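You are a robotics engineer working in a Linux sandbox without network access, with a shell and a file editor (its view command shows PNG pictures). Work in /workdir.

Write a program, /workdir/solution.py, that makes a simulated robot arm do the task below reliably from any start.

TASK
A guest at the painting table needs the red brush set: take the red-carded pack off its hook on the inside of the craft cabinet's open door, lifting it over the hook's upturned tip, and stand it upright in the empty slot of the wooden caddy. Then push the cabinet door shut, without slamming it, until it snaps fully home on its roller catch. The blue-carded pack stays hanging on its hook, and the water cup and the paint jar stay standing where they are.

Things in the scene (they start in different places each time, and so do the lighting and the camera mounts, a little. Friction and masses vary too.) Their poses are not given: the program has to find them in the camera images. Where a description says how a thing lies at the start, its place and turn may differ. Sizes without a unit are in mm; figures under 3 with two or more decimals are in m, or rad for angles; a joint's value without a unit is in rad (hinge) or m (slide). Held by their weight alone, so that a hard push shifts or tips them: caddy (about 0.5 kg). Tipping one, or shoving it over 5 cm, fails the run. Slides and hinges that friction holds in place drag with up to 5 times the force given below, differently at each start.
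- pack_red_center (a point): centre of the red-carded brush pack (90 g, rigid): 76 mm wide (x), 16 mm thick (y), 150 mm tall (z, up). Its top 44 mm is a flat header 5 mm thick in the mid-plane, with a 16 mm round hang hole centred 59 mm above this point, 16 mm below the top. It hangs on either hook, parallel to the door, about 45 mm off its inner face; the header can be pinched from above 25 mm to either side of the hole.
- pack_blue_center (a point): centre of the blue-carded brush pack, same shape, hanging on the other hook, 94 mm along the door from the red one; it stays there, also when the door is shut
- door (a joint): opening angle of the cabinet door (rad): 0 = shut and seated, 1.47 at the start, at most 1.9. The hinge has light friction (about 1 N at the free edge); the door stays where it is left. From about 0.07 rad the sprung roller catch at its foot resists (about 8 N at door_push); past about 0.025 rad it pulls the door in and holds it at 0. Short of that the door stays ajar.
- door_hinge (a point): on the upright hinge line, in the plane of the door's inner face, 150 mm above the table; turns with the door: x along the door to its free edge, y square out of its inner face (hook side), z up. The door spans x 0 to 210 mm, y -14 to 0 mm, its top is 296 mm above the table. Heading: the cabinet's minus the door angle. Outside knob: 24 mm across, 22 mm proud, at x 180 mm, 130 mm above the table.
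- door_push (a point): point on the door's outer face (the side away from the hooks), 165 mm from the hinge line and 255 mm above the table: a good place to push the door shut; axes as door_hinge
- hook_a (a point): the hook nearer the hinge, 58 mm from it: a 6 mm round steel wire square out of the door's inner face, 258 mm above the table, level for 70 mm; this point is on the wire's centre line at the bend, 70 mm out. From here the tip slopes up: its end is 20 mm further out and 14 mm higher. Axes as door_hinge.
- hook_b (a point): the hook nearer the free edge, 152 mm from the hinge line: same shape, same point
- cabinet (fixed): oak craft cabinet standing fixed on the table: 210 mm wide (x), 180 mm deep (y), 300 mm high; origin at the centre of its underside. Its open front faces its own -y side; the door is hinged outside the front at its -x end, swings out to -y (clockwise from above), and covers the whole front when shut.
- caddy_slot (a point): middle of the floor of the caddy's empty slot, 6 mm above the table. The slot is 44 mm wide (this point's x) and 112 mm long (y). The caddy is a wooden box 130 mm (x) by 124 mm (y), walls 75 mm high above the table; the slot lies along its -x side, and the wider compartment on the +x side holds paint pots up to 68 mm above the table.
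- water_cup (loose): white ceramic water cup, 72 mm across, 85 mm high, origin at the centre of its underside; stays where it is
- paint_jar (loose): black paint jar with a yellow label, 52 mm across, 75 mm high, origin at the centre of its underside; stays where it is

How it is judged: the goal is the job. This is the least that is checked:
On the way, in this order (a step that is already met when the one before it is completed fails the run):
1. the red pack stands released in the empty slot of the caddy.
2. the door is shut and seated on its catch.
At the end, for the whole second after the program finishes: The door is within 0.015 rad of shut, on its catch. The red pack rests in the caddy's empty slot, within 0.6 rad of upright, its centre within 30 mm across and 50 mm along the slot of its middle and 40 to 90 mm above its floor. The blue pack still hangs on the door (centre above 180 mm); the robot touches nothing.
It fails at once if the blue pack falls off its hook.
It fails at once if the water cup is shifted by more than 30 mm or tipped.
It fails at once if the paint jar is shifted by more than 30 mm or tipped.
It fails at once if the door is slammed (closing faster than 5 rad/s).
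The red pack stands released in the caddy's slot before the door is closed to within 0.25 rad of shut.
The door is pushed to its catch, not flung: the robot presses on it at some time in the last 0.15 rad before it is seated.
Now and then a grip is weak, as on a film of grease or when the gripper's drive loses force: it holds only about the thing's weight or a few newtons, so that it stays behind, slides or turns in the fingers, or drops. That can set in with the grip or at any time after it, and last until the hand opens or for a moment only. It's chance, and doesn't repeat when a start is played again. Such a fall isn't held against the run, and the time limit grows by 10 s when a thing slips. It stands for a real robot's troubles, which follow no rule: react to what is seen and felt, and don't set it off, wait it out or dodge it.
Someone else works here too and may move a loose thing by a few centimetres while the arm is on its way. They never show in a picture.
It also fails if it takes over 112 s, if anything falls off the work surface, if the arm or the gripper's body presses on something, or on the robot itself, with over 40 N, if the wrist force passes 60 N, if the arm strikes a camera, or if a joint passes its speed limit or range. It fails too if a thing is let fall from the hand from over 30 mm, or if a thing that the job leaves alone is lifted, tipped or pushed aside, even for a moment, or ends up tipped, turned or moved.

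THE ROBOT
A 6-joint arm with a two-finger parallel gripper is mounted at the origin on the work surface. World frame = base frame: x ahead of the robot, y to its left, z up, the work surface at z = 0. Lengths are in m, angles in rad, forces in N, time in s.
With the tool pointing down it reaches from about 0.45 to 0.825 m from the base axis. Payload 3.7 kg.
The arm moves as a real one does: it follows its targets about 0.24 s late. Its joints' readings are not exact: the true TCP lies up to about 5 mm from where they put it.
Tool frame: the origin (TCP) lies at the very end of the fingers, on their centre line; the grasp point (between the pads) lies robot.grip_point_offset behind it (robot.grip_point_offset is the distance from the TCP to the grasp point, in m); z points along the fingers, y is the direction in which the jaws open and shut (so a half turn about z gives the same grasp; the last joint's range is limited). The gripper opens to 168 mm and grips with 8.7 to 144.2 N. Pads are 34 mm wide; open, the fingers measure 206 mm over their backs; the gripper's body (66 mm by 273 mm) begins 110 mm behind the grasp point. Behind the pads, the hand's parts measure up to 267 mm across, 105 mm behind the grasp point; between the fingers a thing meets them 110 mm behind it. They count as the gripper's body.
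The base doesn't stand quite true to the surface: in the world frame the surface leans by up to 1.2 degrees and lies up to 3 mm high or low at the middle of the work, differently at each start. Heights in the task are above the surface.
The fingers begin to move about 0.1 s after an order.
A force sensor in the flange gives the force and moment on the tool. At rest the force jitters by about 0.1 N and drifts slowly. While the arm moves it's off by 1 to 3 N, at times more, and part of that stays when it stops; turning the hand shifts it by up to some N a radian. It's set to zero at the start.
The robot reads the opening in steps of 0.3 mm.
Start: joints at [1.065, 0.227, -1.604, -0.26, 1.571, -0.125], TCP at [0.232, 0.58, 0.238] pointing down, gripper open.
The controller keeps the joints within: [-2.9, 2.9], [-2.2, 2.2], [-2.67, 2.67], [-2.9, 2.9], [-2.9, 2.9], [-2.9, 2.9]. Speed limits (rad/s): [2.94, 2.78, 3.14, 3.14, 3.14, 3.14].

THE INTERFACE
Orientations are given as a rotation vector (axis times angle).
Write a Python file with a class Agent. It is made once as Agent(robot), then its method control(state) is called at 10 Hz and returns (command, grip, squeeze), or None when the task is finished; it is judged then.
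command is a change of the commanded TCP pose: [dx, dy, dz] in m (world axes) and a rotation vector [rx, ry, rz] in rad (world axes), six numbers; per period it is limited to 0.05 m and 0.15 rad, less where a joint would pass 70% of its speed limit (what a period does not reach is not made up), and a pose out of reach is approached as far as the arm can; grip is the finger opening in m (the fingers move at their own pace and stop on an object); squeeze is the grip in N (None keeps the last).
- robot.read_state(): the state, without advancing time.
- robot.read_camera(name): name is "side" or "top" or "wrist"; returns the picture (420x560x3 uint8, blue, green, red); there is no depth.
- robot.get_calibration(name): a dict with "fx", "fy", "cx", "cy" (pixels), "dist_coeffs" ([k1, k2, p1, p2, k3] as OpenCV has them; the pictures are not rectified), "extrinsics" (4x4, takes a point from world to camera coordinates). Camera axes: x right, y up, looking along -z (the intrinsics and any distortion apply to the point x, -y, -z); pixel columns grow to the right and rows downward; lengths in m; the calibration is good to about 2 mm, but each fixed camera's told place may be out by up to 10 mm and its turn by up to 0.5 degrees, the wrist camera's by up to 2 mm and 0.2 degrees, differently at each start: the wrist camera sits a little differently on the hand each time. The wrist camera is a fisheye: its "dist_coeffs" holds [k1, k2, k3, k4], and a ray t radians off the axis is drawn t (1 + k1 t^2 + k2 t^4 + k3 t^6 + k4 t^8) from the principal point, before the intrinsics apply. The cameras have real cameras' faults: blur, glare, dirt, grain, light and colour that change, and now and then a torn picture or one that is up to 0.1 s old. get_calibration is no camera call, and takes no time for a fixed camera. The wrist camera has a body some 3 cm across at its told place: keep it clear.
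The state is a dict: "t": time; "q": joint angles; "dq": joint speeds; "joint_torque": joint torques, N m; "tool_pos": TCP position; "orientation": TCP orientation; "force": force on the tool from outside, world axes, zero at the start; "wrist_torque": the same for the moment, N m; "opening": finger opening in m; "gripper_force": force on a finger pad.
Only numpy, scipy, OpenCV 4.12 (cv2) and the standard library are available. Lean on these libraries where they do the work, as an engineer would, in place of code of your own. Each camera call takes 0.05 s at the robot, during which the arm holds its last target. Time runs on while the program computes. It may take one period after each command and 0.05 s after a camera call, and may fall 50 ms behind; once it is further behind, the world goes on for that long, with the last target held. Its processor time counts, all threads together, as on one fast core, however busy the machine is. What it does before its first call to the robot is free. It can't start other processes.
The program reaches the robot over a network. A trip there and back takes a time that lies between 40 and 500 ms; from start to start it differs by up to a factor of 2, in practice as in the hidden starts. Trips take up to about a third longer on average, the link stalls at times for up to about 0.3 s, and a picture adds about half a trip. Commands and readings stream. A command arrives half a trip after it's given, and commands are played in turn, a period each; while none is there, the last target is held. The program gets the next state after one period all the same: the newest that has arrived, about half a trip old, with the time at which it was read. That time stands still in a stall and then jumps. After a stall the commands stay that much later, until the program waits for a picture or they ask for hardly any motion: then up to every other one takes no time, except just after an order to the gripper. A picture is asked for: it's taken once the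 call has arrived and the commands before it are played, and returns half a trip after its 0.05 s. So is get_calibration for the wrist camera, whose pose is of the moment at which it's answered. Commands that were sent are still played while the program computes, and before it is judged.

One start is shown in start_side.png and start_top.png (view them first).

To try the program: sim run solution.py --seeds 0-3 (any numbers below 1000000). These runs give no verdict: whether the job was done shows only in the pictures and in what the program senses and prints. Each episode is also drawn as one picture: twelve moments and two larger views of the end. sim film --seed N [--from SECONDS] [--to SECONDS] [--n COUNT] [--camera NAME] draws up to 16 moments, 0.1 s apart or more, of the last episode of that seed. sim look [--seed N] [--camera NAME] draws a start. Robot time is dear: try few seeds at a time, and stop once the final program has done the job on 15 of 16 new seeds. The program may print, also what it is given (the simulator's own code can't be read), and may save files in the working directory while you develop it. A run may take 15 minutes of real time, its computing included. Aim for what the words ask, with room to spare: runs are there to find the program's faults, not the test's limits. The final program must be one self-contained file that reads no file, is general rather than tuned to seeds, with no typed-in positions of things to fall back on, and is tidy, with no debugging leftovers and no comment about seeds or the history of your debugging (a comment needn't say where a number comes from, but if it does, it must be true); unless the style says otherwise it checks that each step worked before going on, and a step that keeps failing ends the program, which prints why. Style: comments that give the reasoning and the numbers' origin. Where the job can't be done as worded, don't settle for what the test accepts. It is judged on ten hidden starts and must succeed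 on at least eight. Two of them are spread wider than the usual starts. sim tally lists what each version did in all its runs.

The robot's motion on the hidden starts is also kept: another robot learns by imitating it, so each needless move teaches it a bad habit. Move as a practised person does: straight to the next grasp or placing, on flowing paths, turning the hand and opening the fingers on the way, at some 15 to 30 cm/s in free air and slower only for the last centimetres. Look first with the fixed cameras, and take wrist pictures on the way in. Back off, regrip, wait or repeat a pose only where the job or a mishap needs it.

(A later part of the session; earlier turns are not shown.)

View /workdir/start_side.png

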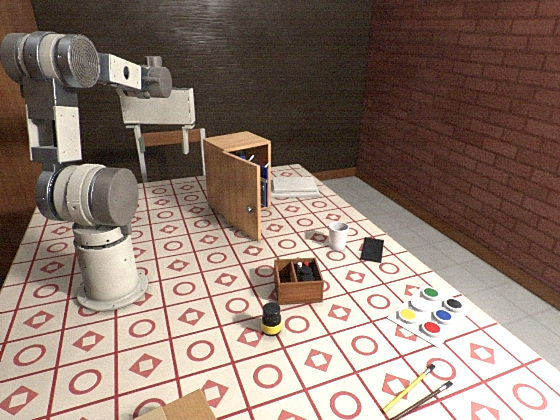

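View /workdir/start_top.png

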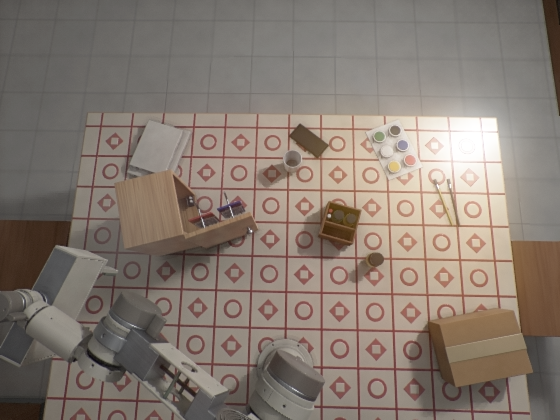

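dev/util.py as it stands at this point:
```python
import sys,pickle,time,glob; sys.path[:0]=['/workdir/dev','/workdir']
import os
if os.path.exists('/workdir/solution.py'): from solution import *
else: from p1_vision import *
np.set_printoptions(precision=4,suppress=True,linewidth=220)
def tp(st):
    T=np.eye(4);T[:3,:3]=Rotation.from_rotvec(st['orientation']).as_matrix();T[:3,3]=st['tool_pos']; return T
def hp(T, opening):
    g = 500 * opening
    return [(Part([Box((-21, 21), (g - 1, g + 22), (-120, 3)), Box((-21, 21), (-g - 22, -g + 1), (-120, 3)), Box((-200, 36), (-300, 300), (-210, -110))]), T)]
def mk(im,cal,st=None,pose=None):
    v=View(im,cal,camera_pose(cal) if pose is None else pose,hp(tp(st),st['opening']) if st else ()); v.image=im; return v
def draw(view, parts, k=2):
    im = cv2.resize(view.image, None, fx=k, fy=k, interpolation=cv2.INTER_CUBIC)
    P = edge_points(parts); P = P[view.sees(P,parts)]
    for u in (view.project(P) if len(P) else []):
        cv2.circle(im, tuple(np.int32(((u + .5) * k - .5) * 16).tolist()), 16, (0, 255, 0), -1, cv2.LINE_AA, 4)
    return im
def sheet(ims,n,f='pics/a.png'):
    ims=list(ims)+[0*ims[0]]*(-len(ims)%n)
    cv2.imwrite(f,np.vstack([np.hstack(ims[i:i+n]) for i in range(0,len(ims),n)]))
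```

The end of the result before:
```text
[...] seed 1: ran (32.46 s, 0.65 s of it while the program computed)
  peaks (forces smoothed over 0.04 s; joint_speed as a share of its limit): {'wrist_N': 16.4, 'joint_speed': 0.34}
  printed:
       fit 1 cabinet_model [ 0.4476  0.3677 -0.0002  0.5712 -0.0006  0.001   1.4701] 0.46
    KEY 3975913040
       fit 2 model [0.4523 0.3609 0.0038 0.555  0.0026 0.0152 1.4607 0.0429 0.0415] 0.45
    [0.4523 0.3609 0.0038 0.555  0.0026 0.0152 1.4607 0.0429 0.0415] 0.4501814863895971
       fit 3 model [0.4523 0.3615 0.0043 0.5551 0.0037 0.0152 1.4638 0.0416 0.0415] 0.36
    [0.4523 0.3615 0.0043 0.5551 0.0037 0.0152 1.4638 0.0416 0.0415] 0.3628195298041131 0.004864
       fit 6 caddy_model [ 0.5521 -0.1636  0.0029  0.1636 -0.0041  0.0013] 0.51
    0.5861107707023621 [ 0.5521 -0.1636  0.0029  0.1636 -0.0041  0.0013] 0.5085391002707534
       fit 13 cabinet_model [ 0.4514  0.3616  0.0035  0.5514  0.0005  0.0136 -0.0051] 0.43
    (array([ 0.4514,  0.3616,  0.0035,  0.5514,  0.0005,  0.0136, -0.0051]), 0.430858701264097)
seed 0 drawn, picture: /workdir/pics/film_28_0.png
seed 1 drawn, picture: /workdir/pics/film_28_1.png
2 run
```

```bash
cd /workdir; cat > dev/t5.py <<'E'
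from util import *
ims=[]
for s in (0,1):
    d=pickle.load(open(f'data/a{s}.pkl','rb'))
    ims+=[d['pics'][i][1][:340,80:520] for i in (3,4,5,6,7,8,10,11)]
    D0=np.linalg.inv(door_frame(d['cabinet'],0));D=np.linalg.inv(door_frame(d['cabinet']))
    for i,(st,T,g) in enumerate(d['log']):
        p=apply(D0,st['tool_pos']); q=apply(D,st['tool_pos'])
        if s==0 and st['t']>18 and p[1]>-.06: print('%.2f'%st['t'],'%.1f %.1f'%(p[1]*1000+31,apply(D0,T[:3,3])[1]*1000+31),(D0[:3,:3]@st['force']).round(1))
        if .003<st['opening']<.02 and st['t']<11 and q[1]<.12 and q[0]<.2: print('  u %.2f'%st['t'],(q*1000).round(1),(D[:3,:3]@st['force']).round(1),(D[:3,:3]@st['wrist_torque']).round(3),round(st['gripper_force'],1))
sheet(ims,4)
E
python3 dev/t5.py
```

View /workdir/pics/a.png

```text
  u 8.82 [179.   42.9 235.4] [-0.5 -3.1  4.9] [-0.225  0.158  0.024] 30.0
  u 8.90 [179.   42.9 235.4] [-0.4 -3.   5.4] [-0.207  0.166  0.016] 30.0
  u 9.01 [179.   42.9 235.4] [-0.4 -2.8  5.9] [-0.197  0.166  0.015] 30.0
  u 9.11 [179.   42.9 235.4] [-0.3 -2.9  6. ] [-0.194  0.169  0.016] 30.0
  u 9.22 [179.   42.9 235.4] [-0.1 -3.   7.3] [-0.23   0.218  0.024] 30.0
  u 9.32 [179.   43.  235.2] [ 0.  -5.  10.7] [-0.766  0.215  0.072] 30.0
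  u 9.38 [178.9  43.4 235.3] [-0.3 -4.   7.4] [-0.563  0.167  0.058] 30.0
  u 9.44 [178.9  44.2 235.5] [-0.3 -4.   4.2] [-0.371  0.043  0.036] 30.0
  u 9.59 [178.8  47.  235.9] [ 0.  -2.6 -1.2] [-0.126 -0.096  0.012] 30.0
  u 9.72 [178.8  51.3 237.4] [ 0.2 -2.9 -1.7] [-0.077 -0.105  0.009] 30.0
  u 9.82 [178.8  54.8 238.3] [-0.2 -2.1 -1.2] [-0.063 -0.09   0.006] 30.0
  u 9.91 [178.8  57.9 238.9] [-0.1 -2.9 -1. ] [-0.096 -0.098  0.012] 30.0
  u 10.00 [178.8  61.3 239.5] [-0.  -2.9 -1.7] [-0.097 -0.106  0.014] 30.0
  u 10.07 [178.8  64.1 240. ] [-0.7 -2.6 -1.4] [-0.071 -0.083  0.003] 30.0
  u 10.18 [178.8  68.1 240.9] [-0.3 -2.4 -1.8] [-0.07  -0.093  0.002] 30.0
  u 10.28 [178.8  71.7 242.2] [ 0.2 -2.2 -1.5] [-0.046 -0.11   0.003] 30.0
  u 10.34 [178.8  73.6 243. ] [ 0.1 -2.6 -1.6] [-0.073 -0.098  0.007] 30.0
  u 10.49 [178.8  78.2 245.9] [-0.1 -2.6 -1.7] [-0.083 -0.08   0.004] 30.0
  u 10.62 [178.9  82.3 248.7] [ 0.1 -2.5 -1.2] [-0.085 -0.092  0.004] 30.0
  u 10.70 [178.9  85.  250.5] [-0.2 -1.9 -0.9] [-0.076 -0.076  0.   ] 30.0
  u 10.80 [178.9  88.3 252.7] [ 0.2 -2.8 -1.4] [-0.072 -0.085  0.002] 30.0
  u 10.91 [178.8  91.8 255.1] [-0.1 -2.  -1.8] [-0.09  -0.089 -0.   ] 30.0
24.35 -19.5 -10.5 [-5.7 -3.8 -0.9]
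24.44 -17.6 -9.9 [-6.5 -4.2 -0.9]
24.50 -16.7 -9.3 [-6.6 -3.8 -1.6]
24.59 -15.8 -8.7 [-6.3 -3.  -0.6]
24.69 -15.1 -8.1 [-6.8 -3.3 -1.4]
24.81 -14.9 -7.5 [-10.4  -5.6   0.4]
24.93 -14.6 -6.9 [-11.8  -6.8   0.8]
25.05 -14.0 -6.3 [-11.4  -7.6   0.8]
25.15 -13.5 -5.8 [-11.1  -7.6   0.5]
25.23 -13.0 -5.2 [-11.6  -8.2   0.5]
25.33 -12.9 -4.6 [-13.7  -9.7   1.6]
25.38 -12.7 -4.0 [-13.8  -9.7   1.8]
25.48 -12.1 -3.4 [-13.8  -9.5   2. ]
25.64 -11.2 -2.8 [-12.8  -8.8   1.6]
25.74 -10.5 -2.2 [-12.2  -8.4   1.8]
25.78 -10.3 -1.7 [-11.9  -8.2   1.7]
25.78 -10.3 -1.1 [-11.9  -8.2   1.7]
26.04 -8.6 -0.6 [-9.9 -6.8  0.7]
26.14 -7.8 -0.2 [-7.9 -6.  -1. ]
26.24 -6.9 -0.1 [-7.3 -5.1 -1.4]
26.35 -6.0 0.0 [-5.4 -4.1 -2.3]
26.45 -5.0 0.0 [-2.9 -3.4 -2.8]
26.55 -3.4 0.0 [-2.1 -1.2 -1.3]
26.65 -1.9 0.0 [-2.  -0.3 -0.4]
26.72 -1.4 0.0 [-2.1 -3.8 -1.1]
26.82 -1.4 0.0 [-5.4 -6.1  2.3]
26.92 -1.4 0.0 [-8.2 -7.8  3.6]
26.92 -1.4 -1.8 [-8.2 -7.8  3.6]
27.68 -1.4 -6.9 [-9.8 -8.7  4.2]
27.82 -1.4 -15.2 [-10.   -8.9   4.3]
27.93 -1.4 -24.9 [-10.   -9.    4.4]
28.01 -1.4 -33.1 [-9.9 -9.2  4.3]
28.10 -1.4 -38.0 [-9.3 -8.8  4.6]
28.21 -1.5 -39.7 [-4.7 -4.1  1. ]
28.32 -2.5 -39.7 [-1.7  1.  -0.4]
28.41 -6.9 -39.7 [-2.1  0.6 -0.5]
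28.42 -7.5 -39.7 [-2.8  1.  -0.2]
28.42 -7.5 -39.7 [-2.8  1.  -0.2]
28.68 -28.8 -39.7 [-1.9 -0.2  0.5]
  u 6.77 [ 85.   43.4 235.7] [-2.9  2.4  6.1] [-0.224  0.342 -0.018] 30.0
  u 6.88 [ 85.   43.4 235.7] [-3.2  2.4  5.9] [-0.229  0.345 -0.011] 30.0
  u 6.98 [ 85.   43.4 235.7] [-3.   2.3  5.7] [-0.241  0.347 -0.022] 30.0
  u 7.08 [ 85.   43.4 235.6] [-3.1  1.8  8.9] [-0.338  0.438  0.001] 30.0
  u 7.17 [ 85.1  43.7 235.6] [-3.5  1.3  7.6] [-0.459  0.48   0.014] 30.0
  u 7.28 [ 85.5  44.8 235.8] [-1.7  1.8  3.4] [-0.251  0.068 -0.008] 30.0
  u 7.37 [ 85.5  46.1 236. ] [-1.7  2.4  0.2] [-0.018 -0.052 -0.034] 30.0
  u 7.47 [ 85.2  48.9 236.6] [-1.8  2.8 -0.7] [ 0.012 -0.067 -0.037] 30.0
  u 7.58 [ 85.   53.2 237.9] [-1.8  3.1 -0.7] [ 0.051 -0.06  -0.046] 30.0
  u 7.68 [ 84.9  56.9 238.7] [-1.2  3.  -0.5] [ 0.043 -0.06  -0.047] 30.0
  u 7.78 [ 84.9  60.6 239.4] [-1.4  2.8 -0.4] [ 0.038 -0.06  -0.045] 30.0
  u 7.88 [ 84.9  64.5 239.9] [-1.5  3.2 -1.1] [ 0.042 -0.058 -0.045] 30.0
  u 7.97 [ 84.9  67.6 240.5] [-1.   3.7 -0.7] [ 0.048 -0.06  -0.05 ] 30.0
  u 8.08 [ 84.9  71.8 241.8] [-2.1  3.3 -0.7] [ 0.056 -0.058 -0.04 ] 30.0
  u 8.18 [ 84.9  75.3 243.5] [-1.5  3.5 -1. ] [ 0.041 -0.063 -0.042] 30.0
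  u 8.28 [ 85.   78.5 245.4] [-2.   2.6 -1. ] [ 0.049 -0.063 -0.037] 30.0
  u 8.33 [ 85.   80.4 246.7] [-1.5  3.3 -0.9] [ 0.045 -0.07  -0.05 ] 30.0
  u 8.47 [ 85.   84.9 249.8] [-1.9  3.4 -1.2] [ 0.036 -0.054 -0.049] 30.0
  u 8.59 [ 85.   88.7 252.4] [-2.1  3.3 -1.1] [ 0.039 -0.055 -0.041] 30.0
  u 8.68 [ 85.   91.5 254.3] [-1.7  2.8 -1.3] [ 0.035 -0.06  -0.036] 30.0
  u 8.78 [ 85.   95.1 256.8] [-2.   3.2 -1.5] [ 0.007 -0.064 -0.048] 30.0
  u 8.87 [ 85.1  99.4 259.7] [-2.1  2.3 -0.8] [ 0.001 -0.059 -0.037] 30.0
  u 8.94 [ 85.4 103.9 262.5] [-2.4  2.3 -1.9] [-0.029 -0.024 -0.04 ] 30.0
  u 9.07 [ 88.  114.1 268. ] [-2.6  2.7 -1.1] [-0.024  0.048 -0.04 ] 30.0
```

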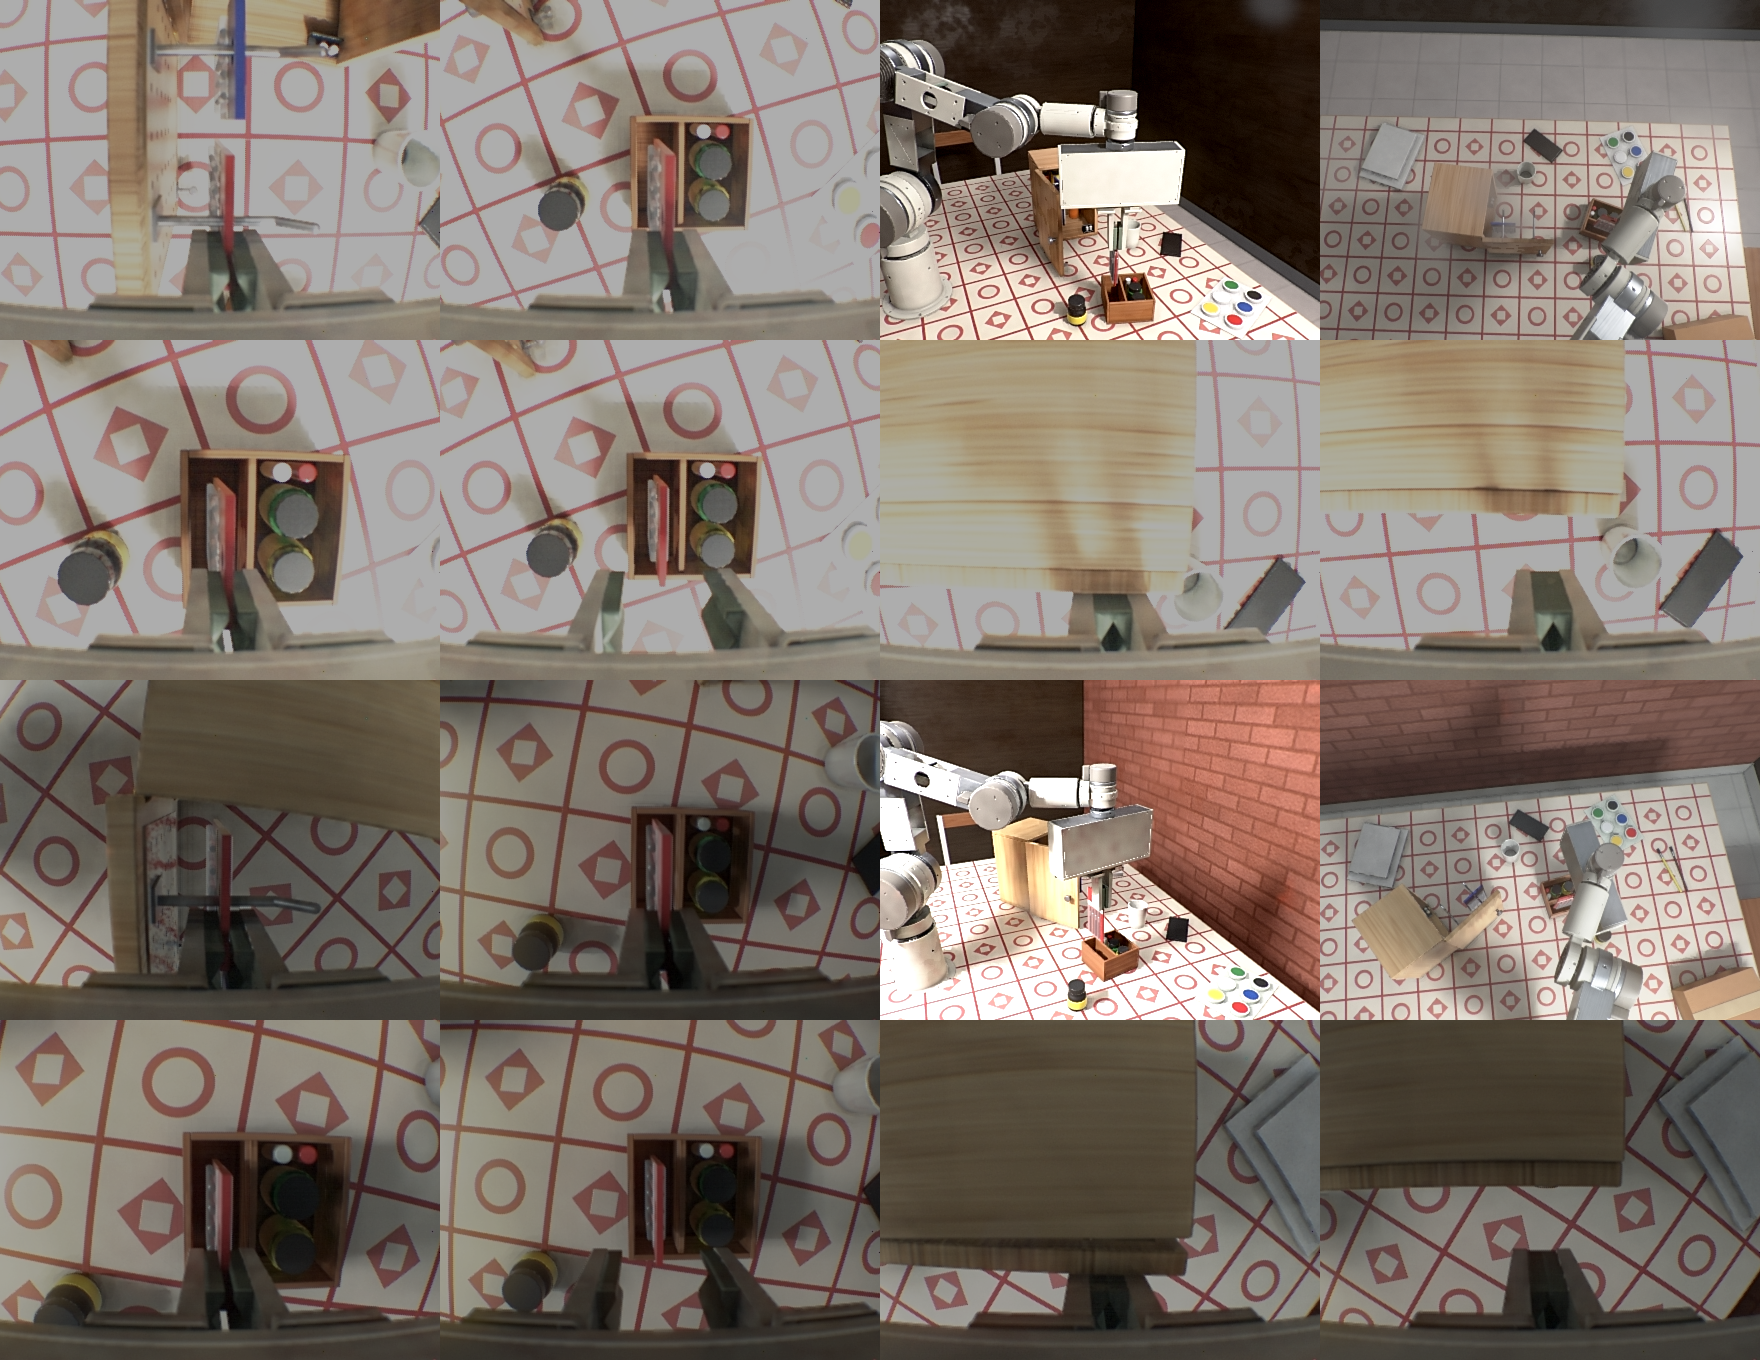

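```bash
cd /workdir; cat > dev/t5.py <<'E'
from util import *
ims=[]
CARD=Box((-38,38),(-2.5,2.5),(-75,75)); BL=Box((-33,33),(-8,8),(-70,28))
PK=Part([CARD,BL],[*CARD.edges(),*BL.edges()],.008,RED)
held = np.linalg.inv(frame((PINCH_X, 0, PINCH_Z)) @ DOWN)
for s in (0,1):
    d=pickle.load(open(f'data/a{s}.pkl','rb'))
    for i in (3,4,7):
        n,im,st=d['pics'][i]; v=mk(im,d['cal']['wrist'],st,tp(st)@d['mount'])
        ims.append(cv2.resize(im,None,fx=6,fy=6,interpolation=cv2.INTER_CUBIC)[720:1680,1620:2000])
        if i==4: ims.append(draw(v,[(PK,tp(st)@held)],6)[720:1680,1620:2000])
    ims.append(cv2.resize(d['pics'][5][1],None,fx=6,fy=6,interpolation=cv2.INTER_CUBIC)[1000:1960,1650:2030])
    D0=np.linalg.inv(door_frame(d['cabinet'],0))
    for i,(st,T,g) in enumerate(d['log']):
        p=apply(D0,st['tool_pos'])
        if s==1 and st['t']>16 and i%2==0: print('%.2f'%st['t'],'%.1f %.1f'%(p[1]*1000+31,apply(D0,T[:3,3])[1]*1000+31),(D0[:3,:3]@st['force']).round(1),end=' | ')
sheet([np.uint8(255*(i/255)**.7) for i in ims],5)
E
python3 dev/t5.py
```

View /workdir/pics/a.png

```text
16.02 -384.3 -384.6 [ 1.8  0.9 -1. ] | 16.22 -385.2 -384.6 [ 1.5  1.1 -0.8] | 16.41 -385.9 -384.6 [2.4 0.6 0.8] | 16.62 -385.4 -382.1 [2.2 1.1 0.7] | 17.52 -384.5 -359.1 [ 2.1  0.8 -0.3] | 17.73 -383.6 -313.1 [ 2.4  0.9 -0.6] | 17.95 -375.8 -262.0 [ 1.9 -0.7 -1. ] | 18.15 -347.1 -211.2 [ 2.3 -0.1 -0.2] | 18.34 -304.4 -167.3 [3.5 0.7 0.7] | 18.53 -256.6 -146.1 [1.8 1.1 1.4] | 18.75 -203.3 -143.3 [2.5 1.9 1.3] | 18.94 -166.4 -142.6 [ 2.7  2.2 -0.4] | 19.14 -148.2 -140.4 [ 2.6  2.2 -0. ] | 19.35 -144.6 -133.5 [ 2.7  1.8 -0.6] | 19.52 -143.5 -120.8 [-5.7  2.5  1. ] | 19.74 -139.4 -102.9 [-6.7  4.5  1.7] | 19.95 -131.3 -80.4 [-6.2  3.3 -0.2] | 20.12 -120.2 -54.2 [-6.1  2.4  0.5] | 20.35 -99.9 -31.0 [-5.2 -0.4 -0.1] | 20.52 -81.2 -18.8 [-4.5 -1.1  0.9] | 20.75 -52.0 -15.0 [-4.  -2.2 -0.4] | 20.95 -31.7 -13.3 [-2.7 -2.3 -0.6] | 21.12 -22.1 -12.2 [-2.2 -2.1 -0.9] | 21.34 -17.3 -11.0 [-2.  -2.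  -1.4] | 21.55 -15.3 -9.8 [-2.2 -2.  -0.7] | 21.74 -14.1 -8.6 [-2.8 -2.3 -1.3] | 21.93 -13.0 -7.5 [-2.3 -2.3 -1.3] | 22.10 -12.0 -6.3 [-2.3 -2.5 -1. ] | 22.34 -10.6 -5.1 [-2.1 -2.6 -0.8] | 22.54 -9.6 -3.9 [-3.4 -5.5  0. ] | 22.73 -9.3 -2.8 [-4.9 -6.8  0.2] | 22.91 -8.3 -1.6 [-5.9 -6.7  0.9] | 23.12 -7.7 -0.5 [-8.1 -8.7  1.6] | 23.33 -6.6 -0.0 [-9.7 -8.4  2.5] | 23.53 -5.4 -0.0 [-7.7 -7.7  1. ] | 23.75 -4.2 -0.0 [-6.7 -6.6  0.6] | 23.95 -3.4 -0.0 [-4.9 -5.5  0.1] | 24.15 -3.2 0.0 [-5.3 -5.5 -0.1] | 24.75 -3.2 0.2 [-5.2 -5.3 -0.1] | 24.95 -3.2 0.6 [-5.4 -5.3  0.1] | 25.14 -3.1 1.0 [-4.4 -5.5  0.1] | 25.33 -2.6 1.4 [-3.9 -4.7 -0.1] | 25.54 -2.0 1.8 [-3.5 -4.1 -0.8] | 25.73 -1.4 2.2 [-2.1 -3.6 -0.8] | 25.94 -0.6 2.6 [-1.  -2.3 -0.9] | 26.13 0.1 3.0 [-0.5 -1.8 -1.7] | 26.35 2.2 3.4 [ 3.3  0.4 -1.2] | 26.54 3.2 3.8 [ 3.   1.3 -0.6] | 26.73 3.4 4.2 [2.9 1.3 0. ] | 26.93 3.6 4.6 [3.7 0.3 0.4] | 27.15 3.6 5.0 [ 5.3 -1.5  0.3] | 27.34 3.6 5.4 [ 7.5 -3.5  0. ] | 27.54 3.6 5.8 [ 8.2 -4.8 -0.5] | 27.73 3.6 6.2 [ 8.3 -6.  -0.9] | 27.95 3.6 6.6 [ 9.2 -7.3 -1.4] | 28.16 3.6 6.8 [10.1 -9.  -1.6] | 28.35 3.6 6.8 [ 10.9 -10.2  -1.9] | 28.53 3.6 6.8 [ 11.1 -11.5  -2.2] | 28.75 3.6 5.0 [ 11.6 -12.   -2.4] | 28.93 3.6 -8.8 [ 11.7 -12.1  -2.4] | 29.11 3.6 -29.9 [ 11.5 -11.8  -2.4] | 29.35 2.8 -39.5 [ 2.8  2.9 -1.2] | 29.55 -12.9 -39.8 [ 3.6  2.3 -0.1] | 29.75 -30.8 -39.8 [3.1 1.4 0.2] | 29.95 -37.9 -39.8 [ 3.6  1.8 -0.3] |
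```

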